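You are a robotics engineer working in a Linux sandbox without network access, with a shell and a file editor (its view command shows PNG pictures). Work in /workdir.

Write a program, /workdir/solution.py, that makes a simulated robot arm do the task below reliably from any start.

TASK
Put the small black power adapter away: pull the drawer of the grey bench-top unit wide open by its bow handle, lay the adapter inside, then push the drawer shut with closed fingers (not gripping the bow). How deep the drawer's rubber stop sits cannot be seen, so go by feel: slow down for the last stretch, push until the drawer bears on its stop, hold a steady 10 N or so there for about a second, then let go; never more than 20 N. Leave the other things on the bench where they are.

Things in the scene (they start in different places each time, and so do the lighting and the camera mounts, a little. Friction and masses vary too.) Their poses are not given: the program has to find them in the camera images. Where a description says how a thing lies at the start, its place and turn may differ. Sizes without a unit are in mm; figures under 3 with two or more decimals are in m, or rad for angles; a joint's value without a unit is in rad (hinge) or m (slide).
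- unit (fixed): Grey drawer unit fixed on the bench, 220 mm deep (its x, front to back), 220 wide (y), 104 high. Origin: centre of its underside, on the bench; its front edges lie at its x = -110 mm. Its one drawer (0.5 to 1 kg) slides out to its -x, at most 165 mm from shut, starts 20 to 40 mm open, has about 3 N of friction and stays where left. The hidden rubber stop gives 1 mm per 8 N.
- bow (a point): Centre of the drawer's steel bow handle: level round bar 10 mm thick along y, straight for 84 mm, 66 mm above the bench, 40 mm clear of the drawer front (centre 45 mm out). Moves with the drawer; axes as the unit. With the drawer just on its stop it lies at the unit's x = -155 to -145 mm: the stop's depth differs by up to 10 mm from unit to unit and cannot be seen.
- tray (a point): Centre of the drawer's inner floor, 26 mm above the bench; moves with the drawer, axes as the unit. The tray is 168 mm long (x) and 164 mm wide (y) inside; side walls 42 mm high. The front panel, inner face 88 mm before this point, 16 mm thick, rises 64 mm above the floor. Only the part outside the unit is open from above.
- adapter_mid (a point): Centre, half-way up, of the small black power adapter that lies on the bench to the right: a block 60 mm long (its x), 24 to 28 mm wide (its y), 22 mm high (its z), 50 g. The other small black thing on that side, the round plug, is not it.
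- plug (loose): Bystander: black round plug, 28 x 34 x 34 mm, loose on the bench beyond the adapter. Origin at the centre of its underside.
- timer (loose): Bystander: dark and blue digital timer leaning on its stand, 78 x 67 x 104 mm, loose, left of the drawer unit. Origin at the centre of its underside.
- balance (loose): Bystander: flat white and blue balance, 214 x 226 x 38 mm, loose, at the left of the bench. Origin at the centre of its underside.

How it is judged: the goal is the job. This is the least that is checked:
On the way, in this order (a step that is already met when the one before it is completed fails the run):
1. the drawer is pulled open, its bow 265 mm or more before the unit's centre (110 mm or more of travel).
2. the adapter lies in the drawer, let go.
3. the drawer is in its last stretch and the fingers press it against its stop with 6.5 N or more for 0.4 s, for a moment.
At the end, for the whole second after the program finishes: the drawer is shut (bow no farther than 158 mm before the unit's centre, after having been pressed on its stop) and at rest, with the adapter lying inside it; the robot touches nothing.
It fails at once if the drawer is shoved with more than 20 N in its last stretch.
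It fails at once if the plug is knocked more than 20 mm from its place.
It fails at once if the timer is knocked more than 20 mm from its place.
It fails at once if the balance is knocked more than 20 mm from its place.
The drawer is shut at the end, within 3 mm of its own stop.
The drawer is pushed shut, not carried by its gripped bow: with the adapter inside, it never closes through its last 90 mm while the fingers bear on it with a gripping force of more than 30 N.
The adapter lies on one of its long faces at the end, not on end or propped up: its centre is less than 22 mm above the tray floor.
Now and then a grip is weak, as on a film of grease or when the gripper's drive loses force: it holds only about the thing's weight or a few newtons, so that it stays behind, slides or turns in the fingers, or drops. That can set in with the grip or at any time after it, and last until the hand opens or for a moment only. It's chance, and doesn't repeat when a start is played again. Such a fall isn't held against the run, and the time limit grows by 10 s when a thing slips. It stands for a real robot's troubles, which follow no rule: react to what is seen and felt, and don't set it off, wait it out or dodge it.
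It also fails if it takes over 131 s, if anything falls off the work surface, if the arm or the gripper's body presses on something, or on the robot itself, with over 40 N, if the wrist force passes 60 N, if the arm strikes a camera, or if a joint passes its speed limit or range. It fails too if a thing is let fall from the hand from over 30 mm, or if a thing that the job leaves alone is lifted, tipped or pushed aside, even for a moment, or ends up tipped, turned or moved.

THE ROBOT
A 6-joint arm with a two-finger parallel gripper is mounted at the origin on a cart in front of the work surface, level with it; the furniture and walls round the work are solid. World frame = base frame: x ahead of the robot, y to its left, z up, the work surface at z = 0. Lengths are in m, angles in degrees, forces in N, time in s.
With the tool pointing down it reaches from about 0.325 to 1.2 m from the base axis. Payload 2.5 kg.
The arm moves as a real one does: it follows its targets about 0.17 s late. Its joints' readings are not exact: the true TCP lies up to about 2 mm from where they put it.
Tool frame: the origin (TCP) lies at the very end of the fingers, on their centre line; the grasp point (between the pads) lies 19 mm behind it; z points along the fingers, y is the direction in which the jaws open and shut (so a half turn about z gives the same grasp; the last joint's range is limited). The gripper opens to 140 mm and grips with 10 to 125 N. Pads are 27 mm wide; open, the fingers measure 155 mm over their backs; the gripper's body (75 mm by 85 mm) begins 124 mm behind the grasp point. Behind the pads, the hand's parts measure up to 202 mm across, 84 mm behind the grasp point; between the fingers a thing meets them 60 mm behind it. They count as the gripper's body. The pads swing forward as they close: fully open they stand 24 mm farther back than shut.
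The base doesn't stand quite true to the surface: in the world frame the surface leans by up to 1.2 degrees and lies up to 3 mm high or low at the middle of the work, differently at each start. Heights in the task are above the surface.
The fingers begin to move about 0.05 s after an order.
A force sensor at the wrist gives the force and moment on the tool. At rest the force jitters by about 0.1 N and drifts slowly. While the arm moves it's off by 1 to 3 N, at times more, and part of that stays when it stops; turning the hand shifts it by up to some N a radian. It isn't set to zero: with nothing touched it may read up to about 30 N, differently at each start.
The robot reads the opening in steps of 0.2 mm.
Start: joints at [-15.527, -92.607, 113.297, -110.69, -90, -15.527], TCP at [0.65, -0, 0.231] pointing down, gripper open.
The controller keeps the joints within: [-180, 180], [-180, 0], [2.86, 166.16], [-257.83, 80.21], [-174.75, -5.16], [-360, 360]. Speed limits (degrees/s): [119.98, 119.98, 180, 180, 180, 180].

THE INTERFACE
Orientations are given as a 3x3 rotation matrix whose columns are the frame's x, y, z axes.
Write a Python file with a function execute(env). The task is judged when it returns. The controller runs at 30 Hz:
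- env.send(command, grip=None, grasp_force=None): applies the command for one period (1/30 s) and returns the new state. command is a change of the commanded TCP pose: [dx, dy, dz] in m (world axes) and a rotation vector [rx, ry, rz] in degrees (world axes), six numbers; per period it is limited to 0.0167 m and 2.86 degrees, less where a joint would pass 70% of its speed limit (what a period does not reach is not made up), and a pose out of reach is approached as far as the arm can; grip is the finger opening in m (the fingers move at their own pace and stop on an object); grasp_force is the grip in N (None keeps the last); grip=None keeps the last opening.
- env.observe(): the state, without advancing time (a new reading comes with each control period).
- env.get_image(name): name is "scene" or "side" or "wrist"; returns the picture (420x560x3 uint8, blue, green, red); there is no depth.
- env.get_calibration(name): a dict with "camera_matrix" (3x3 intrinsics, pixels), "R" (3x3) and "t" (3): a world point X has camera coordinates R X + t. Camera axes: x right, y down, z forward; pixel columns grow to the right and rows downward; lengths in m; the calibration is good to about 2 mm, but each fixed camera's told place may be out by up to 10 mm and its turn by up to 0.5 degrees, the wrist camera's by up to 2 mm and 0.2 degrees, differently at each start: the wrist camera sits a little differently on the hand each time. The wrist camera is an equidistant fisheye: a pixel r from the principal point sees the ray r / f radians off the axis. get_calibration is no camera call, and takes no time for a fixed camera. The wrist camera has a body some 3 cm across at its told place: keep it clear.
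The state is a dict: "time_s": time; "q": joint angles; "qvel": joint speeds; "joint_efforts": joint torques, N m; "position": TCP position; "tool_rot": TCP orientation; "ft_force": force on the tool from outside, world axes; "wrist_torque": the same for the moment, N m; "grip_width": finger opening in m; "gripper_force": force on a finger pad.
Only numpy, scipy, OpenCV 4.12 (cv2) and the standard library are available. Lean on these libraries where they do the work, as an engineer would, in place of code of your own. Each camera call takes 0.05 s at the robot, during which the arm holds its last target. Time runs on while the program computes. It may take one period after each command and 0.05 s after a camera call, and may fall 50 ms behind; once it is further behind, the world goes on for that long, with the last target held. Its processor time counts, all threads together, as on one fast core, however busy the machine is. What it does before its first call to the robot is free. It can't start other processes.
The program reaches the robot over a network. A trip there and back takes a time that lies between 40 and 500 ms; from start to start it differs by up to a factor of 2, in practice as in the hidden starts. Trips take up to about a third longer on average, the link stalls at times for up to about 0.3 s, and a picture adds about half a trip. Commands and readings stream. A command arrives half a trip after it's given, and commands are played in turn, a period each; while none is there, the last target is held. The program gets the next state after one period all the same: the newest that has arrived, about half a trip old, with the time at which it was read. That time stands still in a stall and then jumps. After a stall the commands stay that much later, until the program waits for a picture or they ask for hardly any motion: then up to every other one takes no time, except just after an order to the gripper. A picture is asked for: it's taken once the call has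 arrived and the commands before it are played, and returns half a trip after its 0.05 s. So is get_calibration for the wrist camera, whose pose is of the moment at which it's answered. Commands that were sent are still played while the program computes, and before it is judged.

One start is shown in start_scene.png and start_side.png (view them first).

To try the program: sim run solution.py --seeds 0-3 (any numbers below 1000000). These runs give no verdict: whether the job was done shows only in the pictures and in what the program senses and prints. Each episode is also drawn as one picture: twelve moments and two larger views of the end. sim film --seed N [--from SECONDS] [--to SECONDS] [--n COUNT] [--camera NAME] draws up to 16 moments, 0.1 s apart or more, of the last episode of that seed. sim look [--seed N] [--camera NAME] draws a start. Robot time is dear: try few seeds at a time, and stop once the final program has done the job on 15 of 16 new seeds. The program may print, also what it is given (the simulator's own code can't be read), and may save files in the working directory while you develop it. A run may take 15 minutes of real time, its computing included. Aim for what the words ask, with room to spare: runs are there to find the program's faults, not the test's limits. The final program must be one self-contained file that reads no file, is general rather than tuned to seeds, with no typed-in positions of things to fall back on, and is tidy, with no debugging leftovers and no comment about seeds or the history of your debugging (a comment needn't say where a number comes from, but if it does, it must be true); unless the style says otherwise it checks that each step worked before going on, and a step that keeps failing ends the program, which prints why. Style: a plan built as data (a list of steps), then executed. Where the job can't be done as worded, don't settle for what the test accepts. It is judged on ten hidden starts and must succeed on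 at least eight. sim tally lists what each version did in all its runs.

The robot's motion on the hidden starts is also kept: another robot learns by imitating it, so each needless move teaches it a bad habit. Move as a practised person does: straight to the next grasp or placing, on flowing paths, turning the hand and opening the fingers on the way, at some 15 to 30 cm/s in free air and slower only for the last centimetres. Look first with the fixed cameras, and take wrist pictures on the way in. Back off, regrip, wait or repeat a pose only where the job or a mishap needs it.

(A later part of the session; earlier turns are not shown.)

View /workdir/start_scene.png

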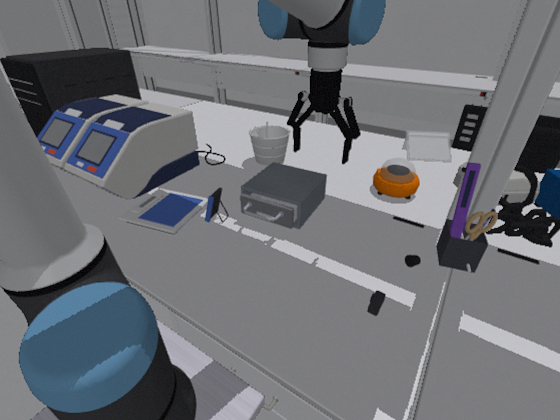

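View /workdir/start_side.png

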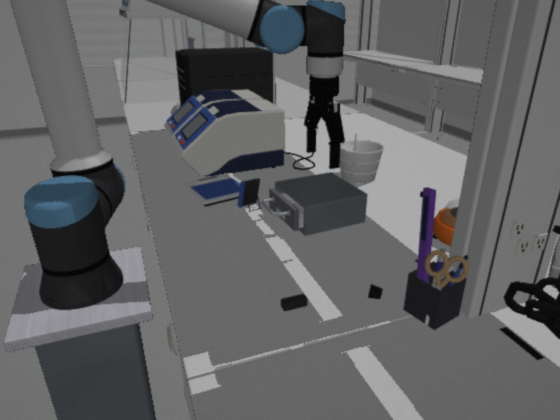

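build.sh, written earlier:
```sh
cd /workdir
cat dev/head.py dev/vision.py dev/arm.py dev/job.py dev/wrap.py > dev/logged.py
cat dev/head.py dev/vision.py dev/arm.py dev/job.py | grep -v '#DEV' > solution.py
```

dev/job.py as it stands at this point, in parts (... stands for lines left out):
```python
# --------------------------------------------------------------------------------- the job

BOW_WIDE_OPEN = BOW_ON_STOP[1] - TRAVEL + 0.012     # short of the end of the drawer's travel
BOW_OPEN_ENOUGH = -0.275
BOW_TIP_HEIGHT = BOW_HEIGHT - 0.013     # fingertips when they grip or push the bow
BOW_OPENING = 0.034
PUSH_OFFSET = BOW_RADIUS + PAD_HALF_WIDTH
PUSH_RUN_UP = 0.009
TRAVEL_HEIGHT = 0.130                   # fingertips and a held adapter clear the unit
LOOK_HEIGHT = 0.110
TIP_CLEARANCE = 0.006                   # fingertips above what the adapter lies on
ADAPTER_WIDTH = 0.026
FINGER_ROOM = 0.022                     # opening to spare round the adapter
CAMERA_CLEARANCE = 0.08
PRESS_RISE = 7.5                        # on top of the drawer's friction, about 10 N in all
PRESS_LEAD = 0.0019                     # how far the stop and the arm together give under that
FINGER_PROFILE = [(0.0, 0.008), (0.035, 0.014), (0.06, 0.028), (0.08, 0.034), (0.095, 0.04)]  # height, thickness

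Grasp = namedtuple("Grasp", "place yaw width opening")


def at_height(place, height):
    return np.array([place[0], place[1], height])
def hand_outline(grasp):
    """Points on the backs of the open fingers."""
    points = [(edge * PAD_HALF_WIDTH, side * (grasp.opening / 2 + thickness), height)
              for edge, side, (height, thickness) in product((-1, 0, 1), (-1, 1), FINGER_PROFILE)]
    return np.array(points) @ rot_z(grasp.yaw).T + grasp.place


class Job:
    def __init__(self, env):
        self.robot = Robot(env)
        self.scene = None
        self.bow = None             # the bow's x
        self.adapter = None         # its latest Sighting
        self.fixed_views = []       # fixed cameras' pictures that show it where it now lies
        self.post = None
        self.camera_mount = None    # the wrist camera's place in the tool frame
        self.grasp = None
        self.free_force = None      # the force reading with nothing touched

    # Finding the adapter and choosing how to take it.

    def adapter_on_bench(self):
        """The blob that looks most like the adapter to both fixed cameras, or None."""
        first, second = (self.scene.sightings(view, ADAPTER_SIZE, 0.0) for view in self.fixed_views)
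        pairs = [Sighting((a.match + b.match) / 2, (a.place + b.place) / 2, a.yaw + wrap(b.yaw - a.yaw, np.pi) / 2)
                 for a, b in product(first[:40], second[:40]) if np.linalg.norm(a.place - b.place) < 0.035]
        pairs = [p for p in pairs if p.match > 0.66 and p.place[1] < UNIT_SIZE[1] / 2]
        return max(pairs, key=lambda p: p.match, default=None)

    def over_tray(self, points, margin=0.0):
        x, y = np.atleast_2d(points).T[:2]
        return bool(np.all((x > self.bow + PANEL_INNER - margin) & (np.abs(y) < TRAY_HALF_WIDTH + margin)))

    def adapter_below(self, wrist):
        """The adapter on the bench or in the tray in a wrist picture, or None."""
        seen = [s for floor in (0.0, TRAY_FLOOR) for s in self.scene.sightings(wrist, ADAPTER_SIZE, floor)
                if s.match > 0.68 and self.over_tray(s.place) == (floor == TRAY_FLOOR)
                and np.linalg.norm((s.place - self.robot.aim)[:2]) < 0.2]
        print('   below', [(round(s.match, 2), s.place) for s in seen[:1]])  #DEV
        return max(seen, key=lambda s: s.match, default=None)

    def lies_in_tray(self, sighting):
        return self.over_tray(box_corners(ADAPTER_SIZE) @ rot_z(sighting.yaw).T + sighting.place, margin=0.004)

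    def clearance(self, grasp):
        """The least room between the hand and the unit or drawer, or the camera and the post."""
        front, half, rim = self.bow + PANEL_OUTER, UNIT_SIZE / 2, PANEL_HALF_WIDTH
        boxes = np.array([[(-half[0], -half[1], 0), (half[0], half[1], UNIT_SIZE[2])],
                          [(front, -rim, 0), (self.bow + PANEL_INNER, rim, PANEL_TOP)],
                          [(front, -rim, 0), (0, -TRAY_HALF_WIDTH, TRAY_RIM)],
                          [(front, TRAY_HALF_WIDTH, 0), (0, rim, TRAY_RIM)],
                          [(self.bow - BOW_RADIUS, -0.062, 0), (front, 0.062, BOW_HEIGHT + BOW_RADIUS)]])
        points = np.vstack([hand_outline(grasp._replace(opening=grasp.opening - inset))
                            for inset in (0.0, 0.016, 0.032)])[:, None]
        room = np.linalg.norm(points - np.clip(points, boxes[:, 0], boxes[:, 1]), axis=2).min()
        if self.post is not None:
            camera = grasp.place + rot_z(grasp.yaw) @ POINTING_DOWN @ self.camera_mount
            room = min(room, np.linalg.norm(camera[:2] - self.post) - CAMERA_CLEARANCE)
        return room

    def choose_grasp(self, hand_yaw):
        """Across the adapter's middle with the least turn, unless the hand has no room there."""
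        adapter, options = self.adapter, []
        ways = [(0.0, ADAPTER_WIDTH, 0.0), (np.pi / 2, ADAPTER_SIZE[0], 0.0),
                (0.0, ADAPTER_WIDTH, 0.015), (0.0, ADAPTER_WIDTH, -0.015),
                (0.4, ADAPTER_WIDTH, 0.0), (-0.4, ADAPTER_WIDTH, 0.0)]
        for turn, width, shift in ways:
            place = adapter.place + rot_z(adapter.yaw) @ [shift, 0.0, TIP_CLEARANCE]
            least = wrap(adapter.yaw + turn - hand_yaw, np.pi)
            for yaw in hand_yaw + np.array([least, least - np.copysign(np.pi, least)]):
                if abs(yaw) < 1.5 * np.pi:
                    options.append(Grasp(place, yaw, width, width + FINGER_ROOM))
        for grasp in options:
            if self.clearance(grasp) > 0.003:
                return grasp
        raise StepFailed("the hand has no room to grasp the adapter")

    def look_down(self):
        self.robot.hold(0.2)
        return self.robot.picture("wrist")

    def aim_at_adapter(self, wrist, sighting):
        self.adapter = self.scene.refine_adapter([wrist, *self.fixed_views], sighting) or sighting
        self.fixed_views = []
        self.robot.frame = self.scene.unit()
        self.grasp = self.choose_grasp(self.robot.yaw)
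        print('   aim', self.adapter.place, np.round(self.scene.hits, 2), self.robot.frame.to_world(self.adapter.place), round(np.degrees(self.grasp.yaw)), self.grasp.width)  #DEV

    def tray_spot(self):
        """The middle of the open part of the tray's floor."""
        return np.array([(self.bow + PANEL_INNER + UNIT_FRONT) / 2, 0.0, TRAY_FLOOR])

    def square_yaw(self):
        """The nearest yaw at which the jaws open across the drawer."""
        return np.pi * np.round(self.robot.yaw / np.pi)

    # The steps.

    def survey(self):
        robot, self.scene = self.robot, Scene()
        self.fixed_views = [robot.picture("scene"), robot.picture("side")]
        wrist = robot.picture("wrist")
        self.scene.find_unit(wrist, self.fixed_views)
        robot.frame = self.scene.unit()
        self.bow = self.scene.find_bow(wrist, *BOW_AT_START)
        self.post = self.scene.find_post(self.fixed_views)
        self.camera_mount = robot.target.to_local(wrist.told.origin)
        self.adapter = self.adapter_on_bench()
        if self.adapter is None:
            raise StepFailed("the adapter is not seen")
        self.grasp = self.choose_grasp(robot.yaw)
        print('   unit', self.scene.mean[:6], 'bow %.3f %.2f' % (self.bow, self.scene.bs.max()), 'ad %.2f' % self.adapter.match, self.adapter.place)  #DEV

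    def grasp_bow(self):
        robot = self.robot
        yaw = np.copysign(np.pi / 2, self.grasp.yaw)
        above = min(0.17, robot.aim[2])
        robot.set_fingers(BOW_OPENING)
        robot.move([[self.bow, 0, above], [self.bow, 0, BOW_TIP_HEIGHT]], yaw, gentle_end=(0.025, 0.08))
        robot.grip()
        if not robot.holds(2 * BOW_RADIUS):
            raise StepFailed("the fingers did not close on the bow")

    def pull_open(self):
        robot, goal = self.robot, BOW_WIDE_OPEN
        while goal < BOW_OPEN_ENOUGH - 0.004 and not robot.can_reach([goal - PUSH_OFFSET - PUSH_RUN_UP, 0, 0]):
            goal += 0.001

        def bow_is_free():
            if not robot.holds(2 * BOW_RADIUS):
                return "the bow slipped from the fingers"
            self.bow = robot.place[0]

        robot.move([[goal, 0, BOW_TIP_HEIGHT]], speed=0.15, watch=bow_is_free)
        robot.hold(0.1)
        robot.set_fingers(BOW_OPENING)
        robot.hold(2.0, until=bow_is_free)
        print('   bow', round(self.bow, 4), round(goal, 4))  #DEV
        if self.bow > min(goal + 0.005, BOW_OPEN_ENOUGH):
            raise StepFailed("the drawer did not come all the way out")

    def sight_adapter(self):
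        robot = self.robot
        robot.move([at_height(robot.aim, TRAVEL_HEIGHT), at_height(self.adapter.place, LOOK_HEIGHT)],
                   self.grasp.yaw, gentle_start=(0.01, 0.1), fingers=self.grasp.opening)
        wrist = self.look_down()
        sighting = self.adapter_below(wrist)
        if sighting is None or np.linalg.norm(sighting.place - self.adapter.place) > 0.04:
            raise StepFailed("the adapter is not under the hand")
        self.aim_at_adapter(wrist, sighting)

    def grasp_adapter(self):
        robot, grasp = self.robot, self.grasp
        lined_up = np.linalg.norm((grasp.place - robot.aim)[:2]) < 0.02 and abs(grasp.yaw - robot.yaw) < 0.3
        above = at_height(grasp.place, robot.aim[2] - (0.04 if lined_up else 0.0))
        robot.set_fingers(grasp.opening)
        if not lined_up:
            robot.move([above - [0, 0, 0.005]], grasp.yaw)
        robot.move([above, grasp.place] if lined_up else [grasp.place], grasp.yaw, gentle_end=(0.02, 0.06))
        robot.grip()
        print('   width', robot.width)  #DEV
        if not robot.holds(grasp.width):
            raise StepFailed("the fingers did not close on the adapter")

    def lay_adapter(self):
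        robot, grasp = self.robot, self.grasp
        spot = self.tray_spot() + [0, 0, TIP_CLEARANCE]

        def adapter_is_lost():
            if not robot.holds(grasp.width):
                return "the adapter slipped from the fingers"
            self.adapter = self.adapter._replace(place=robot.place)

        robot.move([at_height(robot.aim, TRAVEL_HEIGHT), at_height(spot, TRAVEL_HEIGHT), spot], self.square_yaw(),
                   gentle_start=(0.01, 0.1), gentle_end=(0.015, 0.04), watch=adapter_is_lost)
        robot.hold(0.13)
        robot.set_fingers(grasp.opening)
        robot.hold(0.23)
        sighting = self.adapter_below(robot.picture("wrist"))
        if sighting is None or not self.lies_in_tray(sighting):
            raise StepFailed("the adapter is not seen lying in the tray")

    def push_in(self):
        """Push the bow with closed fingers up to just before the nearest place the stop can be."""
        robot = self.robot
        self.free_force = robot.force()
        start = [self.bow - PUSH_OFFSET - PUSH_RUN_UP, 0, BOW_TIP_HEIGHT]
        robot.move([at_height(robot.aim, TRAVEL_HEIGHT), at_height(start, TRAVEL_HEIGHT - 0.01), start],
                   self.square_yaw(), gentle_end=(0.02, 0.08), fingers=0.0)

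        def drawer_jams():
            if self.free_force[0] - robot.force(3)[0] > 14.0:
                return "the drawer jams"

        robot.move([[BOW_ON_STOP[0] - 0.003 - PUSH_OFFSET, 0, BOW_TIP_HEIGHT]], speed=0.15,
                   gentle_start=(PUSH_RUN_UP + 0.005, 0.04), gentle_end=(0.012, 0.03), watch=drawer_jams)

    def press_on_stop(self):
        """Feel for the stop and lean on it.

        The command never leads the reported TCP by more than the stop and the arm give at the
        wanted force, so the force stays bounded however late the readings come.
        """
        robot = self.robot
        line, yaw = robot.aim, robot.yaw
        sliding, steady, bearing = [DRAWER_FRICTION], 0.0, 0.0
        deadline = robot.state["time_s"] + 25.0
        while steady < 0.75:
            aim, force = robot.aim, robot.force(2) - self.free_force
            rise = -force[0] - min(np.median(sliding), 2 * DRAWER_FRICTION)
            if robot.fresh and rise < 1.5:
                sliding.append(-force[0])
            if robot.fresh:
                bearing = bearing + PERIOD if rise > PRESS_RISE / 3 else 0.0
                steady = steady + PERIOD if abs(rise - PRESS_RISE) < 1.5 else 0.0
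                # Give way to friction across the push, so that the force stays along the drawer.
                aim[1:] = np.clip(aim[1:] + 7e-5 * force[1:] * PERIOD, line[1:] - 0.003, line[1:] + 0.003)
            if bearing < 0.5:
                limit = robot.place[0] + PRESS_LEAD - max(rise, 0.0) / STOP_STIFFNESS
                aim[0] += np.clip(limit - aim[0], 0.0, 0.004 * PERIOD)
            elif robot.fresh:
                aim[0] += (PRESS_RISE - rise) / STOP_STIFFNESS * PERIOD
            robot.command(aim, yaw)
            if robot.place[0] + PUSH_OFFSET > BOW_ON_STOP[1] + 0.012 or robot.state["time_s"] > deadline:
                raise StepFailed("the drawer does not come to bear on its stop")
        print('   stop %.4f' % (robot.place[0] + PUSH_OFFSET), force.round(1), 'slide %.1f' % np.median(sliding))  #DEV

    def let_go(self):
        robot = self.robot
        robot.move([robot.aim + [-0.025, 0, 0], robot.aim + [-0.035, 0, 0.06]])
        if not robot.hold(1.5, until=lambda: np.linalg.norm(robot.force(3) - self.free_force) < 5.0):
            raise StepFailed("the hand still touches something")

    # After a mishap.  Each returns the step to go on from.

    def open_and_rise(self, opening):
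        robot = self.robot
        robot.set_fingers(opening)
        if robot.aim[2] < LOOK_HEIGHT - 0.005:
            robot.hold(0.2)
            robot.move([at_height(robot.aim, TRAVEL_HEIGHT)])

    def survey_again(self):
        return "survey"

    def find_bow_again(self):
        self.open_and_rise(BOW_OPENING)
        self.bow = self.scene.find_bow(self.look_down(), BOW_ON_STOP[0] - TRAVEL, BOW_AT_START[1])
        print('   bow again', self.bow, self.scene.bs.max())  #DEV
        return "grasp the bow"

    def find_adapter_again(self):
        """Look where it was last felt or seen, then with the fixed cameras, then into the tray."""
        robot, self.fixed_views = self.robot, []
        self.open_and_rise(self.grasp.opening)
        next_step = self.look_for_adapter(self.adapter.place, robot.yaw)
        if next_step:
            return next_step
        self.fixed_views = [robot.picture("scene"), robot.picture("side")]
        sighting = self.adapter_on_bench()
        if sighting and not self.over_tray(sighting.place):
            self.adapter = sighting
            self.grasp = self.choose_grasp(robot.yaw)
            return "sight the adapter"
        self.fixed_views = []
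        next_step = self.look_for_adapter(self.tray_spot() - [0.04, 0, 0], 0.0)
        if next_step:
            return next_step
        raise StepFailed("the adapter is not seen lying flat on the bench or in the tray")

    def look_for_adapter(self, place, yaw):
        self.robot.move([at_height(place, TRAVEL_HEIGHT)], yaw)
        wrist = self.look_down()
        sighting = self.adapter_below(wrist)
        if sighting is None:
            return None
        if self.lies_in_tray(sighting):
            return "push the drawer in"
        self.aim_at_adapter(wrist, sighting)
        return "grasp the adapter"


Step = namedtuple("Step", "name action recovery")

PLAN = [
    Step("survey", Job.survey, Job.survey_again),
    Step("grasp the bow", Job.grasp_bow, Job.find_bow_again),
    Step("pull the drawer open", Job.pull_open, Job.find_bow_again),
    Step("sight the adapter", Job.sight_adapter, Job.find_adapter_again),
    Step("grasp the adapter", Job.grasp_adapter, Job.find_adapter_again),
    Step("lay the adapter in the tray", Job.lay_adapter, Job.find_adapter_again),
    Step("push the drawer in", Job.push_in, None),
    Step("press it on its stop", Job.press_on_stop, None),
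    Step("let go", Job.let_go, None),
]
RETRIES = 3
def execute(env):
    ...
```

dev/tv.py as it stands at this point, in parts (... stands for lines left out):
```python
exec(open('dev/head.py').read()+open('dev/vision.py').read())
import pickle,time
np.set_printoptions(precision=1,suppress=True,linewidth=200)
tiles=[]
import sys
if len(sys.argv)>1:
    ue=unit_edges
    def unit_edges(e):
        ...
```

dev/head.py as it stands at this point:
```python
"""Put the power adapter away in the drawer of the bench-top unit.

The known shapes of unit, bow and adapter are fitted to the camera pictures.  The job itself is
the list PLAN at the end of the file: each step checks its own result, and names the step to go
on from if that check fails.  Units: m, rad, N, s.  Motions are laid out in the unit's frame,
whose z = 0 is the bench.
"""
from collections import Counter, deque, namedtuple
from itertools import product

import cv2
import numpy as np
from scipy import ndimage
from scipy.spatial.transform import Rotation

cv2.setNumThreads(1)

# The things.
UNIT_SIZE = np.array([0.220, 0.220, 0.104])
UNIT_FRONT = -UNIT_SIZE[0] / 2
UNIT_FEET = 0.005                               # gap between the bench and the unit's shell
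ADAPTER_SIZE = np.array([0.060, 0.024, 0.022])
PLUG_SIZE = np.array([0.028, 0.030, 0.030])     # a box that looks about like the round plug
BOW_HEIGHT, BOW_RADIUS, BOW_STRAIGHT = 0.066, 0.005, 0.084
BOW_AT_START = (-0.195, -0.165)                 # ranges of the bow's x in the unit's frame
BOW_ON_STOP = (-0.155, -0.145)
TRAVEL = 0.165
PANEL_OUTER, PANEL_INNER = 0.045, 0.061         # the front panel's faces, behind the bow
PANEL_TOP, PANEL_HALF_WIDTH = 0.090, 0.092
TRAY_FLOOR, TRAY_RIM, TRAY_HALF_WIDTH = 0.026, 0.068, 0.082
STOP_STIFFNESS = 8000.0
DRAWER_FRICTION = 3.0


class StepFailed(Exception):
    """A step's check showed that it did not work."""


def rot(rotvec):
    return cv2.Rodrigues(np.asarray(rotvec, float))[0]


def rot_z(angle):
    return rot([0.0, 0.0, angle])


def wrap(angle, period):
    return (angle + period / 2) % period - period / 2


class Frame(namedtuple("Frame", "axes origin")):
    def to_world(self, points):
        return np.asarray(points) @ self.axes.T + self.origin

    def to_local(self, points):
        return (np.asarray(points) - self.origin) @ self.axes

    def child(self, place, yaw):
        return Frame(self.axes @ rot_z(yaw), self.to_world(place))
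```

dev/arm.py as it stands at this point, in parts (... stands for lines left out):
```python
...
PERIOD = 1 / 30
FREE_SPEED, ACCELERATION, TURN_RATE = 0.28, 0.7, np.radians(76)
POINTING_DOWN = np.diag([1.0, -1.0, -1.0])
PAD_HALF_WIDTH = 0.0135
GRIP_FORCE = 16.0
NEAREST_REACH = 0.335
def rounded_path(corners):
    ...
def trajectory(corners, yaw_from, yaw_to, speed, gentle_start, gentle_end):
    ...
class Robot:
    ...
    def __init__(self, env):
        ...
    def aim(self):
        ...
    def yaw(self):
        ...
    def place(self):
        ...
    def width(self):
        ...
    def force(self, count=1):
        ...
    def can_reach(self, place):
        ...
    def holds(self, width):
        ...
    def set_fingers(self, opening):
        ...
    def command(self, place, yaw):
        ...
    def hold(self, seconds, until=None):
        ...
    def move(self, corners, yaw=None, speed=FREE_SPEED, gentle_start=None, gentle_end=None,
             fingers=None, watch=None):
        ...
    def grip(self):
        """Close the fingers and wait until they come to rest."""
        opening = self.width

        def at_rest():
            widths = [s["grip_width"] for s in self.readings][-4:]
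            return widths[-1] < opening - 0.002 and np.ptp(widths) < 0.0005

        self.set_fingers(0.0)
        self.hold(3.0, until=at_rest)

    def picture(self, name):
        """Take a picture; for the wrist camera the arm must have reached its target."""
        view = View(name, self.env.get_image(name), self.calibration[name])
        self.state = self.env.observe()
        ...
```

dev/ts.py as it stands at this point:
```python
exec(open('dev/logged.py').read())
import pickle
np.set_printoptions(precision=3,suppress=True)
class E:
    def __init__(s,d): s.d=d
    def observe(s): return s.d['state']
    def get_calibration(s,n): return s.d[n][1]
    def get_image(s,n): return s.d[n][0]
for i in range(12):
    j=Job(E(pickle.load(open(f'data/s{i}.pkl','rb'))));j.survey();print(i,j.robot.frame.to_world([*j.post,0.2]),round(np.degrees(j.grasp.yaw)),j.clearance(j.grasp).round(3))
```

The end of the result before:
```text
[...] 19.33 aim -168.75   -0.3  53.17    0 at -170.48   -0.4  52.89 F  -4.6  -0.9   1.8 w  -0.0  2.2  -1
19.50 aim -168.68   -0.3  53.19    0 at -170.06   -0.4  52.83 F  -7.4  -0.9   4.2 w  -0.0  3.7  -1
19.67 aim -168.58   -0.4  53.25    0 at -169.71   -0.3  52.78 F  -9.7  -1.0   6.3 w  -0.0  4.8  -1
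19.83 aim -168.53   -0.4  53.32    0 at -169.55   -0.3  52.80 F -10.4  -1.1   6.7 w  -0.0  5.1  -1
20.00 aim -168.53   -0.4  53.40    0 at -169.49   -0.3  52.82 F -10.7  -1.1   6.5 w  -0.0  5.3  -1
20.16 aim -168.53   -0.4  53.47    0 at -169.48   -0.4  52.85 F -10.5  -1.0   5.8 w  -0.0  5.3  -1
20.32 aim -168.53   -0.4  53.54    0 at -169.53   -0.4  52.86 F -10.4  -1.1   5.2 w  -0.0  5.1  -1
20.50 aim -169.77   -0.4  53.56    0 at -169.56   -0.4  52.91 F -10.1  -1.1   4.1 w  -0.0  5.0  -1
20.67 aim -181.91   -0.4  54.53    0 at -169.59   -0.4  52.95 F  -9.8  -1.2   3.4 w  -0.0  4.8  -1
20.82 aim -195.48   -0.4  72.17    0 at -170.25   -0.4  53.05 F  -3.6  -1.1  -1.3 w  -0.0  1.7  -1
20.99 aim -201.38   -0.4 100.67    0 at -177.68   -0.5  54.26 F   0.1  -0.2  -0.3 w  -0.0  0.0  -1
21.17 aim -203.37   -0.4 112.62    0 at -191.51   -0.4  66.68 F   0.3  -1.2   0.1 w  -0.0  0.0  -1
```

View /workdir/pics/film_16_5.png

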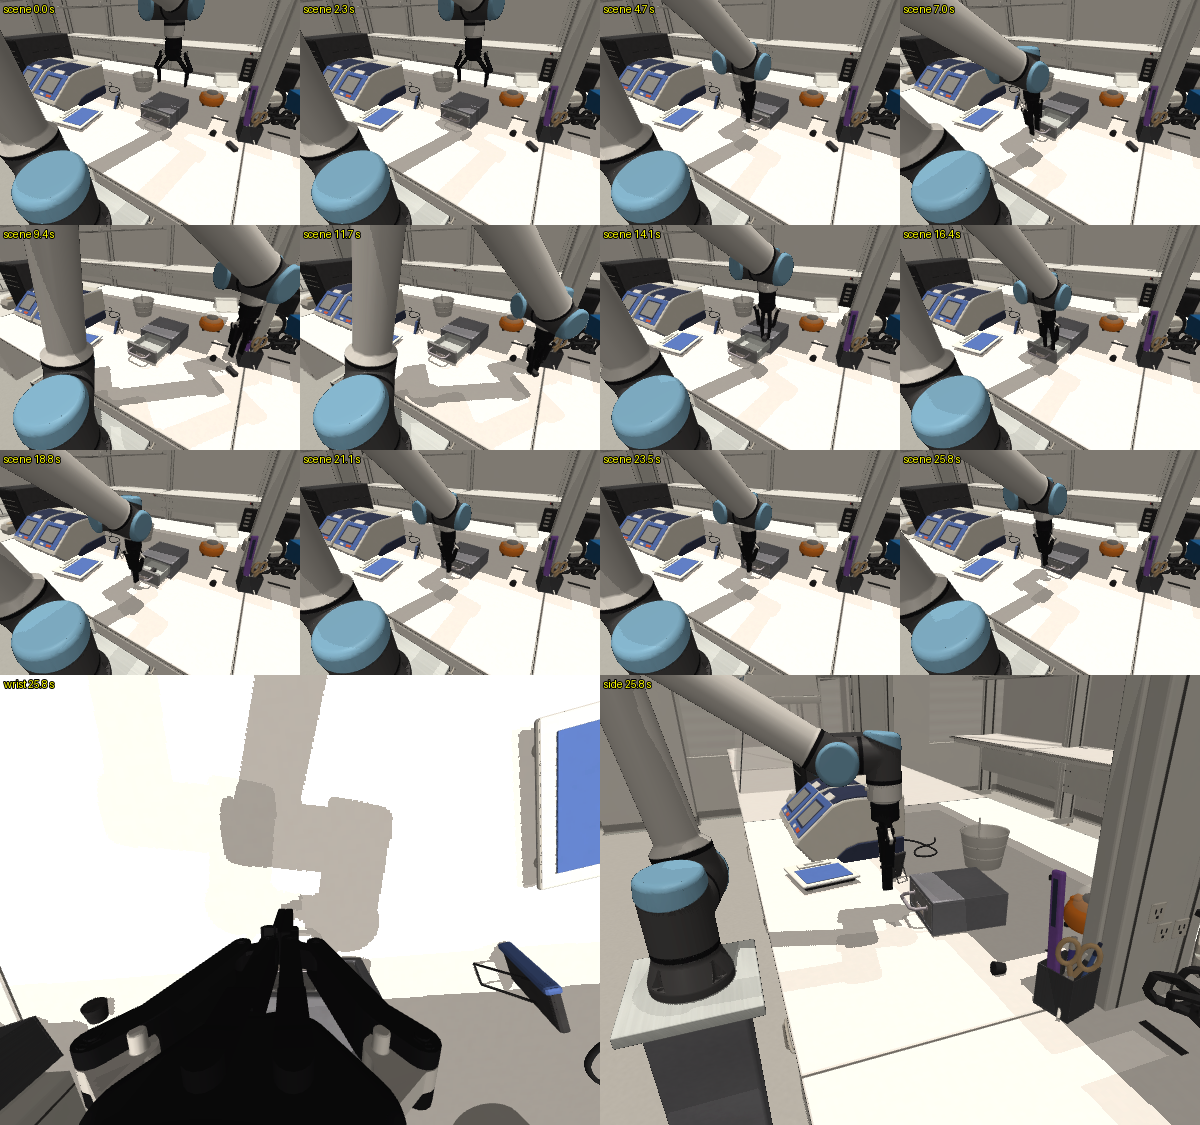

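```bash
cd /workdir; python3 - <<'E'
s=open('dev/job.py').read()
s=s.replace("spot = self.tray_spot() + [0, 0, TIP_CLEARANCE]","spot = self.tray_spot() + [0, 0, TIP_CLEARANCE + SET_DOWN_ALLOWANCE]")
s=s.replace("ADAPTER_WIDTH = 0.026\n","SET_DOWN_ALLOWANCE = 0.002              # for the error in the tray floor's height\nADAPTER_WIDTH = 0.026\n")
s=s.replace('''                return "the bow slipped from the fingers"
            self.bow = robot.place[0]
''','''                return "the bow slipped from the fingers"
''')
s=s.replace('''until=bow_is_free)
        print(''','''until=bow_is_free)
        self.bow = robot.place[0]
        print(''').replace("if self.bow > min(goal + 0.005, BOW_OPEN_ENOUGH):","if self.bow > BOW_OPEN_ENOUGH:")
s=s.replace("BOW_OPEN_ENOUGH = -0.275","BOW_OPEN_ENOUGH = -0.280")
s=s.replace('''        return "grasp the bow"''','''        return "grasp the bow" if self.bow > BOW_OPEN_ENOUGH else "sight the adapter"''')
a=s.index("        lined_up =");b=s.index("        robot.grip()\n        print('   width'")
s=s[:a]+'''        robot.set_fingers(grasp.opening)
        if abs(grasp.yaw - robot.yaw) > 0.5:    # a large turn is made at height, clear of everything
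            robot.move([at_height(grasp.place, robot.aim[2])], grasp.yaw)
        lined_up = np.linalg.norm((grasp.place - robot.aim)[:2]) < 0.02
        above = at_height(grasp.place, robot.aim[2] - (0.04 if lined_up else 0.0))
        robot.move([above, grasp.place], grasp.yaw, gentle_end=(0.02, 0.06))
'''+s[b:]
open('dev/job.py','w').write(s)
E
cat > dev/fault.py <<'E'

_F={'n':0,'bow':0}
def _fault(j,grip,f):
    r=j.robot
    if j.step=='pull the drawer open' and not _F['bow'] and r.aim[0]<-0.22:
        _F['bow']=1; return 0.03,f
    if j.step=='lay the adapter in the tray':
        n=_F['n']
        if _F.get('armed',True) and ((n==0 and r.aim[2]>0.012) or (n==1 and r.aim[1]>-0.17 and r.aim[2]>0.1) or (n==2 and r.aim[1]>-0.02)):
            _F['n']+=1;_F['armed']=False; return 0.045,f
    else: _F['armed']=True
    return grip,f
E
sh dev/build.sh; cat dev/logged.py dev/fault.py > dev/faulty.py; sim run dev/faulty.py --seeds 1,3,6
```

```text
seed 1: ran (35.72 s, 0.33 s of it while the program computed)
  peaks (forces smoothed over 0.04 s; joint_speed as a share of its limit): {'wrist_N': 14.22, 'joint_speed': 0.53}
  printed:
    0.0 survey
       unit [ 0.7635  0.0381 -0.0051 -0.0013  0.0144  0.1821] bow -0.183 0.80 ad 0.79 [-0.2517 -0.2825  0.    ]
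    1.8 grasp the bow
    4.6 pull the drawer open
    Step 'pull the drawer open' failed: the bow slipped from the fingers.
       bow again -0.283 0.66347796
    7.4 sight the adapter
       below [(0.86, array([-0.2545, -0.2828,  0.    ]))]
       aim [-0.2536 -0.283   0.    ] [0.88 1.   1.  ] [ 0.566  -0.2863 -0.002 ] 22 0.026
    9.7 grasp the adapter
       width 0.027022
    11.5 lay the adapter in the tray
    Step 'lay the adapter in the tray' failed: the adapter slipped from the fingers.
       below [(0.83, array([-0.2544, -0.2832,  0.    ]))]
       aim [-0.2537 -0.284  -0.0001] [0.9] [ 0.5662 -0.2872 -0.0023] 22 0.026
    13.7 grasp the adapter
       width 0.027022
    15.5 lay the adapter in the tray
    Step 'lay the adapter in the tray' failed: the adapter slipped from the fingers.
       below [(0.89, array([-0.1906, -0.1331,  0.    ]))]
       aim [-0.1907 -0.1335 -0.0002] [0.87] [ 0.6009 -0.1278 -0.0033] 83 0.06
    19.2 grasp the adapter
       width 0.059311
    22.4 lay the adapter in the tray
       below [(0.89, array([-0.1681,  0.0011,  0.026 ]))]
    25.5 push the drawer in
    29.0 press it on its stop
       stop -0.1509 [-11.   -1.    4.7] slide 3.1
    33.2 let go
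    The adapter is in the drawer and the drawer is shut.
    log 91770
seed 3: ran (36.13 s, 0.23 s of it while the program computed)
  peaks (forces smoothed over 0.04 s; joint_speed as a share of its limit): {'wrist_N': 17.68, 'joint_speed': 0.55}
  printed:
    0.0 survey
       unit [ 0.7327  0.0829 -0.0011  0.0072 -0.0152  0.0354] bow -0.189 0.69 ad 0.85 [-0.236  -0.4286  0.    ]
    1.2 grasp the bow
    3.8 pull the drawer open
    Step 'pull the drawer open' failed: the bow slipped from the fingers.
       bow again -0.26799999999999996 0.7147747
    6.3 grasp the bow
    7.9 pull the drawer open
       bow -0.2972 -0.298
    8.9 sight the adapter
       below [(0.84, array([-0.2358, -0.4279,  0.    ]))]
       aim [-0.2367 -0.4292 -0.    ] [0.85 1.   1.  ] [ 0.5124 -0.3541 -0.0088] 25 0.026
    11.8 grasp the adapter
       width 0.027022
    13.5 lay the adapter in the tray
    Step 'lay the adapter in the tray' failed: the adapter slipped from the fingers.
       below [(0.83, array([-0.2358, -0.4297,  0.    ]))]
       aim [-0.2367 -0.4312 -0.0001] [0.9] [ 0.5126 -0.356  -0.0095] 24 0.026
    15.9 grasp the adapter
       width 0.027022
    17.6 lay the adapter in the tray
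    Step 'lay the adapter in the tray' failed: the adapter slipped from the fingers.
       below [(0.87, array([-0.1751, -0.1462,  0.    ]))]
       aim [-0.1744 -0.1461 -0.0002] [0.83] [ 0.5649 -0.0689 -0.006 ] 83 0.06
    21.4 grasp the adapter
       width 0.059311
    24.4 lay the adapter in the tray
       below [(0.88, array([-0.1736,  0.0002,  0.026 ]))]
    27.3 push the drawer in
    30.9 press it on its stop
       stop -0.1534 [-10.4  -1.    5.2] slide 3.1
    33.7 let go
    The adapter is in the drawer and the drawer is shut.
    log 27213
seed 6: ran (47.58 s, 0.25 s of it while the program computed)
  peaks (forces smoothed over 0.04 s; joint_speed as a share of its limit): {'wrist_N': 15.64, 'joint_speed': 0.54}
  printed:
    0.0 survey
       unit [ 0.7215  0.1339 -0.0004  0.0048  0.0108 -0.0481] bow -0.179 0.61 ad 0.88 [-0.2429 -0.4908  0.    ]
    1.9 grasp the bow
    4.8 pull the drawer open
    Step 'pull the drawer open' failed: the bow slipped from the fingers.
       bow again -0.283 0.72567046
    7.7 sight the adapter
       below [(0.85, array([-0.2444, -0.4909,  0.    ]))]
       aim [-0.2444 -0.4914  0.0001] [0.96 1.   0.98] [ 0.4534 -0.3441 -0.    ] -53 0.026
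    10.8 grasp the adapter
       width 0.027022
    12.7 lay the adapter in the tray
    Step 'lay the adapter in the tray' failed: the adapter slipped from the fingers.
       below [(0.83, array([-0.245 , -0.4917,  0.    ]))]
       aim [-0.2457 -0.4918 -0.0001] [1.] [ 0.452  -0.3442 -0.0005] -53 0.026
    15.0 grasp the adapter
       width 0.027022
    16.8 lay the adapter in the tray
    Step 'lay the adapter in the tray' failed: the adapter slipped from the fingers.
       below [(0.85, array([-0.1719, -0.1446,  0.    ]))]
       aim [-0.173  -0.1446 -0.0002] [0.9] [ 0.5414 -0.0009  0.0003] 62 0.06
    22.3 grasp the adapter
       width 0.059311
    25.2 lay the adapter in the tray
    Step 'lay the adapter in the tray' failed: the adapter slipped from the fingers.
       below [(0.85, array([-0.1737, -0.1434,  0.    ]))]
       aim [-0.1742 -0.1435 -0.0002] [0.9] [0.5403 0.0003 0.0001] 63 0.06
    27.9 grasp the adapter
       width 0.059311
    30.4 lay the adapter in the tray
       below [(0.9, array([-0.1672,  0.0006,  0.026 ]))]
    33.4 push the drawer in
    36.9 press it on its stop
       stop -0.1429 [-10.   -0.3   4.2] slide 3.1
    45.0 let go
    The adapter is in the drawer and the drawer is shut.
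    log 52478
seed 1 drawn, picture: /workdir/pics/film_19_1.png
seed 3 drawn, picture: /workdir/pics/film_19_3.png
seed 6 drawn, picture: /workdir/pics/film_19_6.png
3 run
```

```bash
cd /workdir; python3 - <<'E'
s=open('dev/job.py').read()
s=s.replace("        self.post = None\n","        self.post = self.plug = None    # places to keep clear of\n")
s=s.replace('''the hand and the unit or drawer, or''','''the fingers and the unit, drawer or plug, or''')
s=s.replace('''        points = np.vstack([hand_outline''','''        if self.plug is not None:
            boxes = np.vstack([boxes, [self.plug + [(-0.02, -0.02, 0), (0.02, 0.02, 0.036)]]])
        points = np.vstack([hand_outline''')
s=s.replace('''        self.robot.frame = self.scene.unit()
        self.grasp''','''        self.robot.frame = self.scene.unit()
        self.plug = next((s.place for s in self.scene.sightings(wrist, PLUG_SIZE, 0.0)
                          if s.match > 0.65 and 0.04 < np.linalg.norm(s.place - self.adapter.place) < 0.15), None)
        print('   plug', self.plug)  #DEV
        self.grasp''')
open('dev/job.py','w').write(s)
E
cat > dev/fault.py <<'E'

_F={'n':0}
def _fault(j,grip,f):
    r=j.robot
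    if j.step=='lay the adapter in the tray' and not _F['n'] and r.aim[1]>-0.085:
        _F['n']=1; return 0.045,f
    return grip,f
E
sh dev/build.sh; cat dev/logged.py dev/fault.py > dev/faulty.py; sim run dev/faulty.py --seeds 8,9,10
```

```text
seed 8: ran (31.5 s, 0.32 s of it while the program computed)
  peaks (forces smoothed over 0.04 s; joint_speed as a share of its limit): {'wrist_N': 14.6, 'joint_speed': 0.46}
  printed:
    0.0 survey
       unit [ 0.6721  0.1179 -0.0031 -0.0028  0.0059  0.1165] bow -0.169 0.47 ad 0.79 [-0.1617 -0.3503  0.    ]
    1.2 grasp the bow
    4.0 pull the drawer open
       bow -0.2968 -0.298
    5.8 sight the adapter
       below [(0.84, array([-0.1609, -0.3507,  0.    ]))]
       plug [-0.0941 -0.4014  0.    ]
       aim [-0.1621 -0.3517 -0.    ] [0.88 1.   1.  ] [ 0.5521 -0.25   -0.0018] -7 0.026
    8.6 grasp the adapter
       width 0.027022
    10.3 lay the adapter in the tray
    Step 'lay the adapter in the tray' failed: the adapter slipped from the fingers.
       below [(0.86, array([-0.1826, -0.1993,  0.    ]))]
       plug None
       aim [-0.1841 -0.1998 -0.0002] [0.83] [ 0.5126 -0.1016 -0.0023] -4 0.026
    14.8 grasp the adapter
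       width 0.027251
    16.8 lay the adapter in the tray
       below [(0.83, array([-0.1725, -0.0002,  0.026 ]))]
    19.8 push the drawer in
    23.5 press it on its stop
       stop -0.1449 [-10.2  -0.9   4.2] slide 3.0
    29.1 let go
    The adapter is in the drawer and the drawer is shut.
    log 23745
seed 9: ran (16.7 s, 0.31 s of it while the program computed)
  peaks (forces smoothed over 0.04 s; joint_speed as a share of its limit): {'wrist_N': 25.45, 'joint_speed': 0.53}
  printed:
    0.0 survey
       unit [ 0.6886 -0.0607 -0.0033 -0.0027  0.0068  0.1118] bow -0.169 0.50 ad 0.84 [-0.32   -0.2508  0.    ]
    1.8 grasp the bow
    4.5 pull the drawer open
       bow -0.2973 -0.298
    6.3 sight the adapter
       below [(0.84, array([-0.3238, -0.2515,  0.    ]))]
       plug None
       aim [-0.3224 -0.2519  0.0002] [0.88 0.98 1.  ] [ 0.396  -0.346   0.0002] -22 0.026
    8.7 grasp the adapter
       width 0.027022
    10.5 lay the adapter in the tray
    Step 'lay the adapter in the tray' failed: the adapter slipped from the fingers.
       below [(0.84, array([-0.1574, -0.1396,  0.    ]))]
       plug [-0.0619 -0.1726  0.    ]
    Giving up: the hand has no room to grasp the adapter.
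    log 15227
seed 10: ran (26.85 s, 0.28 s of it while the program computed)
  peaks (forces smoothed over 0.04 s; joint_speed as a share of its limit): {'wrist_N': 15.5, 'joint_speed': 0.48}
  printed:
    0.0 survey
       unit [ 0.7399 -0.067  -0.0053  0.0051  0.014  -0.1381] bow -0.179 0.79 ad 0.83 [-0.2357 -0.1608  0.    ]
    2.1 grasp the bow
    4.8 pull the drawer open
       bow -0.297 -0.298
    6.6 sight the adapter
       below [(0.84, array([-0.2364, -0.1638,  0.    ]))]
       plug None
       aim [-0.2363 -0.1622 -0.    ] [0.96 1.   0.88] [ 0.4845 -0.1962 -0.0026] 57 0.026
    8.9 grasp the adapter
       width 0.027022
    10.8 lay the adapter in the tray
    Step 'lay the adapter in the tray' failed: the adapter slipped from the fingers.
       below [(0.83, array([-0.1718,  0.001 ,  0.026 ]))]
    15.2 push the drawer in
    18.5 press it on its stop
       stop -0.1479 [-10.7  -0.7   5. ] slide 3.1
    24.2 let go
    The adapter is in the drawer and the drawer is shut.
    log 77336
seed 8 drawn, picture: /workdir/pics/film_22_8.png
seed 9 drawn, picture: /workdir/pics/film_22_9.png
seed 10 drawn, picture: /workdir/pics/film_22_10.png
3 run
```

```bash
cd /workdir; python3 - <<'E'
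import pickle,numpy as np,cv2
np.set_printoptions(precision=1,suppress=True,linewidth=200)
d=pickle.load(open('data/run_15227.pkl','rb'));e=pickle.load(open('data/run_77336.pkl','rb'));f=pickle.load(open('data/run_23745.pkl','rb'))
L=d['log'];k=np.linalg.norm(L[:,8:11],axis=1).argmax();print(L[k-8:k+8:2])
cv2.imwrite('pics/z.png',np.hstack([d['pics'][-1][1],e['pics'][-1][1],f['pics'][3][1]]))
E
```

View /workdir/pics/z.png

```text
[[  10.1 -322.4 -251.9    6.2  -21.7 -322.3 -251.9   17.7   -0.6   -0.2    0.    48.1    0.    -1. ]
 [  10.2 -322.4 -251.9    6.2  -21.7 -322.3 -251.9   13.3   -0.1   -0.2   -0.2   48.1    0.    -1. ]
 [  10.3 -322.4 -251.9    6.2  -21.7 -322.3 -251.9    9.9   -0.1   -0.6   -0.5   48.1    0.    -1. ]
 [  10.3 -322.4 -251.9    6.2  -21.7 -322.4 -251.8    8.2   -0.    -0.4   -0.8   42.1    0.    -1. ]
 [  10.4 -322.4 -251.9    6.2  -21.7 -322.4 -251.9    7.1   -2.6    7.3   26.9   27.    18.8   -1. ]
 [  10.4 -322.4 -251.9    6.2  -21.7 -322.1 -252.4    7.2   -2.6    4.    18.2   27.    17.6   -1. ]
 [  10.5 -322.4 -251.9    6.4  -21.7 -322.  -252.7    7.1   -3.3    4.5   21.    27.    17.8   -1. ]
 [  10.6 -322.4 -251.9    7.4  -21.7 -322.  -252.8    7.1   -3.4    4.8   21.9   27.    17.9   -1. ]]
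```

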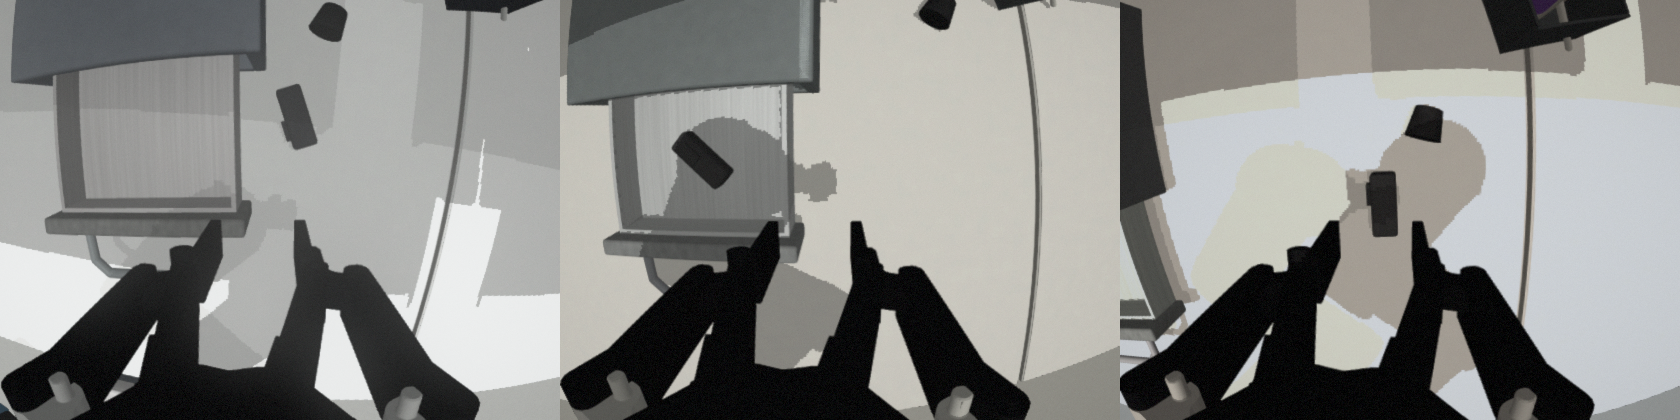

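```bash
cd /workdir; python3 - <<'E'
s=open('dev/job.py').read()
a=s.index("        front, half, rim");b=s.index("        if self.plug is not None")
s=s[:a]+'''        front, half, wall = self.bow + PANEL_OUTER, UNIT_SIZE / 2, TRAY_HALF_WIDTH + TRAY_WALL
        boxes = np.array([
            [(-half[0], -half[1], 0), (half[0], half[1], UNIT_SIZE[2])],
            [(front, -PANEL_HALF_WIDTH, 0), (self.bow + PANEL_INNER, PANEL_HALF_WIDTH, PANEL_TOP)],
            [(front, -wall, 0), (0, -TRAY_HALF_WIDTH, TRAY_RIM)],
            [(front, TRAY_HALF_WIDTH, 0), (0, wall, TRAY_RIM)],
            [(self.bow - BOW_RADIUS, -BOW_HALF_SPAN, 0), (front, BOW_HALF_SPAN, BOW_HEIGHT + BOW_RADIUS)]])
'''+s[b:]
a=s.index("        adapter, options =");b=s.index('        raise StepFailed("the hand has no room')
s=s[:a]+'''        adapter = self.adapter
        for (skew, room), (turn, width, shift) in product(GRASP_COMPROMISES, GRASP_WAYS):
            if turn and skew:
                continue
            place = adapter.place + rot_z(adapter.yaw) @ [shift, 0.0, TIP_CLEARANCE]
            least = wrap(adapter.yaw + turn + skew - hand_yaw, np.pi)
            for yaw in hand_yaw + np.array([least, least - np.copysign(np.pi, least)]):
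                grasp = Grasp(place, yaw, width, width + room)
                if abs(yaw) < 1.5 * np.pi and self.clearance(grasp) > 0.003:
                    return grasp
'''+s[b:]
s=s.replace("FINGER_ROOM = 0.022                     # opening to spare round the adapter\n","")
a=s.index("FINGER_PROFILE");b=s.index("Grasp = ")
s=s[:a]+'''
# (height above the tip, thickness) along a finger.
FINGER_PROFILE = [(0.0, 0.008), (0.035, 0.014), (0.06, 0.028), (0.08, 0.034), (0.095, 0.04)]
# (turn of the jaws, width between them, shift along the adapter), best first.
GRASP_WAYS = [(0.0, ADAPTER_WIDTH, 0.0), (0.0, ADAPTER_WIDTH, 0.015), (0.0, ADAPTER_WIDTH, -0.015),
              (np.pi / 2, ADAPTER_SIZE[0], 0.0)]
# (skew that the closing jaws take out, opening to spare), best first.
GRASP_COMPROMISES = [(0.0, 0.022), (0.0, 0.012), (0.3, 0.02), (-0.3, 0.02), (0.6, 0.034), (-0.6, 0.034)]

'''+s[b:]
open('dev/job.py','w').write(s)
s=open('dev/head.py').read()
s=s.replace("BOW_STRAIGHT = 0.066, 0.005, 0.084","BOW_STRAIGHT, BOW_HALF_SPAN = 0.066, 0.005, 0.084, 0.062").replace("TRAY_HALF_WIDTH = 0.026, 0.068, 0.082","TRAY_HALF_WIDTH, TRAY_WALL = 0.026, 0.068, 0.082, 0.004")
open('dev/head.py','w').write(s)
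s=open('dev/arm.py').read()
s=s.replace('''"""Close the fingers and wait''','''"""Let the arm arrive, close the fingers and wait''').replace("        self.set_fingers(0.0)\n","        self.hold(0.1)\n        self.set_fingers(0.0)\n")
open('dev/arm.py','w').write(s)
E
sh dev/build.sh; cat > dev/tc.py <<'E'
exec(open('dev/ts.py').read().split('for i in range(12)')[0])
j=Job(E(pickle.load(open('data/s0.pkl','rb'))));j.survey();j.bow=-0.297
for y in (-.11,-.12,-.13,-.14,-.15,-.17):
    row=[]
    for x in (-.26,-.23,-.2,-.18,-.16,-.14):
        t=''
        for a in range(-90,90,20):
            j.adapter=Sighting(1,np.array([x,y,0]),np.radians(a))
            try: j.choose_grasp(0);t+='o'
            except StepFailed: t+='.'
        row.append(t)
    print(y,*row,sep='\t')
E
python3 dev/tc.py; cat dev/logged.py dev/fault.py > dev/faulty.py; sim run dev/faulty.py --seeds 9;  sim run dev/logged.py --seeds 20-27 | grep -Ev '^ +[0-9.]+ (grasp|pull|sight|lay|push|survey)|drawn'
```

```text
   unit [ 0.74  -0.    -0.001  0.012  0.004 -0.191] bow -0.178 0.74 ad 0.84 [-0.127 -0.364  0.   ]
-0.11	ooooooooo	ooo.o.ooo	ooo....oo	oo.....oo	oo.....oo	oo.....oo
-0.12	ooooooooo	ooooooooo	oooooo.oo	ooo....oo	oo..o.ooo	oo....ooo
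-0.13	ooooooooo	ooooooooo	ooooooooo	ooooo.ooo	ooo.o.ooo	ooo.o.ooo
-0.14	ooooooooo	ooooooooo	ooooooooo	ooooooooo	ooooooooo	ooooooooo
-0.15	ooooooooo	ooooooooo	ooooooooo	ooooooooo	ooooooooo	ooooooooo
-0.17	ooooooooo	ooooooooo	ooooooooo	ooooooooo	ooooooooo	ooooooooo
seed 9: ran (21.42 s, 0.38 s of it while the program computed)
  peaks (forces smoothed over 0.04 s; joint_speed as a share of its limit): {'wrist_N': 17.98, 'joint_speed': 0.53}
  printed:
    0.0 survey
       unit [ 0.6886 -0.0607 -0.0033 -0.0027  0.0068  0.1118] bow -0.169 0.50 ad 0.84 [-0.32   -0.2508  0.    ]
    1.8 grasp the bow
    4.6 pull the drawer open
       bow -0.2969 -0.298
    6.3 sight the adapter
       below [(0.83, array([-0.3241, -0.2519,  0.    ]))]
       plug None
       aim [-0.3225 -0.2522  0.0002] [0.9  0.98 1.  ] [ 0.3959 -0.3462  0.    ] -22 0.026
    8.8 grasp the adapter
       width 0.027022
    10.7 lay the adapter in the tray
    Step 'lay the adapter in the tray' failed: the adapter slipped from the fingers.
       below [(0.81, array([-0.3236, -0.2523,  0.    ]))]
       plug None
       aim [-0.3228 -0.2519 -0.0001] [0.9] [ 0.3955 -0.3459 -0.0005] -22 0.026
    13.2 grasp the adapter
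       width 0.027022
    15.2 lay the adapter in the tray
    Step 'lay the adapter in the tray' failed: the adapter slipped from the fingers.
       below [(0.87, array([-0.1363, -0.1166,  0.    ]))]
       plug [-0.0619 -0.1728  0.    ]
    Giving up: the hand has no room to grasp the adapter.
    log 15227
seed 9 drawn, picture: /workdir/pics/film_23_9.png
1 run
seed 20: ran (25.18 s, 0.24 s of it while the program computed)
  peaks (forces smoothed over 0.04 s; joint_speed as a share of its limit): {'wrist_N': 12.37, 'joint_speed': 0.41}
  printed:
       unit [ 0.6994  0.0681  0.0011  0.0001 -0.0065  0.0116] bow -0.185 0.81 ad 0.84 [-0.2928 -0.394   0.    ]
       bow -0.2972 -0.298
       below [(0.84, array([-0.2943, -0.3953,  0.    ]))]
       plug None
       aim [-0.2933 -0.3961  0.    ] [0.87 1.   0.83] [ 0.4111 -0.3321 -0.0009] 67 0.026
       width 0.027022
       below [(0.85, array([-0.17  , -0.0015,  0.026 ]))]
    18.3 press it on its stop
       stop -0.1493 [-10.6  -0.8   5. ] slide 3.1
    22.7 let go
    The adapter is in the drawer and the drawer is shut.
    log 61332
seed 21: ran (30.74 s, 0.31 s of it while the program computed)
  peaks (forces smoothed over 0.04 s; joint_speed as a share of its limit): {'wrist_N': 11.63, 'joint_speed': 0.42}
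  printed:
       unit [ 0.7617  0.0115 -0.0027 -0.005   0.0126 -0.1627] bow -0.188 0.87 ad 0.83 [-0.1291 -0.3804  0.    ]
       bow -0.2973 -0.298
       below [(0.85, array([-0.1308, -0.3821,  0.    ]))]
       plug [-0.0317 -0.3193  0.    ]
       aim [-0.1306 -0.3812  0.0001] [0.96 1.   0.9 ] [ 0.571  -0.3442  0.0014] 76 0.026
       width 0.027022
    Step 'lay the adapter in the tray' failed: the adapter slipped from the fingers.
       below [(0.84, array([-0.1296, -0.3826,  0.    ]))]
       plug [-0.0319 -0.3195  0.    ]
       aim [-0.13   -0.3823 -0.0002] [1.] [ 0.5714 -0.3452  0.0003] 74 0.026
       width 0.027022
       below [(0.85, array([-0.1725,  0.0009,  0.026 ]))]
    22.8 press it on its stop
       stop -0.1479 [-10.2  -0.7   4.3] slide 3.2
    28.2 let go
    The adapter is in the drawer and the drawer is shut.
    log 6385
seed 22: ran (26.92 s, 0.23 s of it while the program computed)
  peaks (forces smoothed over 0.04 s; joint_speed as a share of its limit): {'wrist_N': 12.51, 'joint_speed': 0.43}
  printed:
       unit [ 0.6713  0.0631 -0.0046 -0.0001  0.0062  0.0649] bow -0.172 0.59 ad 0.86 [-0.1711 -0.3339  0.    ]
       bow -0.2971 -0.298
       below [(0.85, array([-0.1728, -0.3344,  0.    ]))]
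       plug [-0.0614 -0.3431  0.    ]
       aim [-0.172  -0.3349  0.0001] [0.9 1.  1. ] [ 0.5216 -0.2816 -0.0037] -34 0.026
       width 0.027022
       below [(0.83, array([-0.1735,  0.0016,  0.026 ]))]
    19.0 press it on its stop
       stop -0.1482 [-10.5  -0.8   5.1] slide 3.0
    24.3 let go
    The adapter is in the drawer and the drawer is shut.
    log 50784
seed 23: ran (27.49 s, 0.24 s of it while the program computed)
  peaks (forces smoothed over 0.04 s; joint_speed as a share of its limit): {'wrist_N': 11.79, 'joint_speed': 0.42}
  printed:
       unit [ 0.7181  0.007   0.0029 -0.0075 -0.0063 -0.1544] bow -0.183 0.80 ad 0.82 [-0.1158 -0.2662  0.    ]
       bow -0.2973 -0.298
       below [(0.87, array([-0.1157, -0.2665,  0.    ]))]
       plug [-0.0287 -0.291   0.    ]
       aim [-0.1163 -0.2666 -0.    ] [0.9 1.  1. ] [ 0.5617 -0.2378  0.003 ] -43 0.026
       width 0.027022
       below [(0.85, array([-0.1747, -0.0008,  0.026 ]))]
    18.3 press it on its stop
       stop -0.1449 [-10.   -0.6   4.8] slide 3.0
    24.9 let go
    The adapter is in the drawer and the drawer is shut.
    log 55072
seed 24: ran (26.24 s, 0.23 s of it while the program computed)
  peaks (forces smoothed over 0.04 s; joint_speed as a share of its limit): {'wrist_N': 11.97, 'joint_speed': 0.47}
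  printed:
       unit [ 0.7232  0.1047 -0.      0.0188 -0.0131  0.0065] bow -0.184 0.73 ad 0.84 [-0.1746 -0.4439  0.    ]
       bow -0.2973 -0.298
       below [(0.86, array([-0.169 , -0.4433,  0.    ]))]
       plug [-0.0888 -0.4042  0.    ]
       aim [-0.1704 -0.4444 -0.0003] [0.96 0.96 1.  ] [ 0.5561 -0.3398 -0.0125] -5 0.026
       width 0.027022
       below [(0.85, array([-0.1726,  0.0012,  0.026 ]))]
    18.9 press it on its stop
       stop -0.1496 [-10.4  -0.6   4.8] slide 3.2
    23.7 let go
    The adapter is in the drawer and the drawer is shut.
    log 94395
seed 25: ran (21.67 s, 0.28 s of it while the program computed)
  peaks (forces smoothed over 0.04 s; joint_speed as a share of its limit): {'wrist_N': 12.68, 'joint_speed': 0.45}
  printed:
       unit [ 0.6924 -0.0082 -0.0028 -0.0044  0.015  -0.0513] bow -0.176 0.71 ad 0.84 [-0.2854 -0.2425  0.    ]
       bow -0.2972 -0.298
       below [(0.84, array([-0.2834, -0.2444,  0.    ]))]
       plug None
       aim [-0.2837 -0.2428 -0.    ] [0.98 1.   1.  ] [ 0.3978 -0.2367  0.0019] 53 0.026
       width 0.027022
       below [(0.85, array([-0.1725,  0.0025,  0.026 ]))]
    16.5 press it on its stop
       stop -0.1537 [-10.8  -1.9   4.9] slide 3.2
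    19.2 let go
    The adapter is in the drawer and the drawer is shut.
    log 21644
seed 26: ran (30.78 s, 0.33 s of it while the program computed)
  peaks (forces smoothed over 0.04 s; joint_speed as a share of its limit): {'wrist_N': 11.78, 'joint_speed': 0.55}
  printed:
       unit [ 0.6664  0.0517 -0.0038 -0.0036  0.0026  0.0853] bow -0.179 0.77 ad 0.84 [-0.291  -0.3514  0.    ]
       bow -0.2974 -0.298
       below [(0.83, array([-0.2928, -0.3504,  0.    ]))]
       plug None
       aim [-0.2921 -0.3504 -0.0001] [0.94 0.83 1.  ] [ 0.4055 -0.3219 -0.003 ] -6 0.026
       width 0.027022
    Step 'lay the adapter in the tray' failed: the adapter slipped from the fingers.
       below [(0.84, array([-0.2927, -0.3496,  0.    ]))]
       plug None
       aim [-0.292  -0.3495 -0.0001] [0.92] [ 0.4056 -0.3209 -0.0033] -7 0.026
       width 0.027251
       below [(0.84, array([-0.1722,  0.0024,  0.026 ]))]
    22.0 press it on its stop
       stop -0.1440 [-10.3  -0.7   4.4] slide 3.2
    28.3 let go
    The adapter is in the drawer and the drawer is shut.
    log 59113
seed 27: ran (27.54 s, 0.23 s of it while the program computed)
  peaks (forces smoothed over 0.04 s; joint_speed as a share of its limit): {'wrist_N': 12.23, 'joint_speed': 0.48}
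  printed:
       unit [ 0.7179 -0.0667 -0.0014  0.0089 -0.0098 -0.0686] bow -0.172 0.65 ad 0.88 [-0.2736 -0.291   0.    ]
       bow -0.2974 -0.298
       below [(0.85, array([-0.2726, -0.2936,  0.    ]))]
       plug None
       aim [-0.2724 -0.293  -0.    ] [0.88 1.   0.98] [ 0.4256 -0.3404 -0.0072] -24 0.026
       width 0.027022
       below [(0.85, array([-0.1746,  0.0009,  0.026 ]))]
    18.3 press it on its stop
       stop -0.1440 [-10.7  -0.6   4.9] slide 3.2
    25.0 let go
    The adapter is in the drawer and the drawer is shut.
    log 46992
8 run
```

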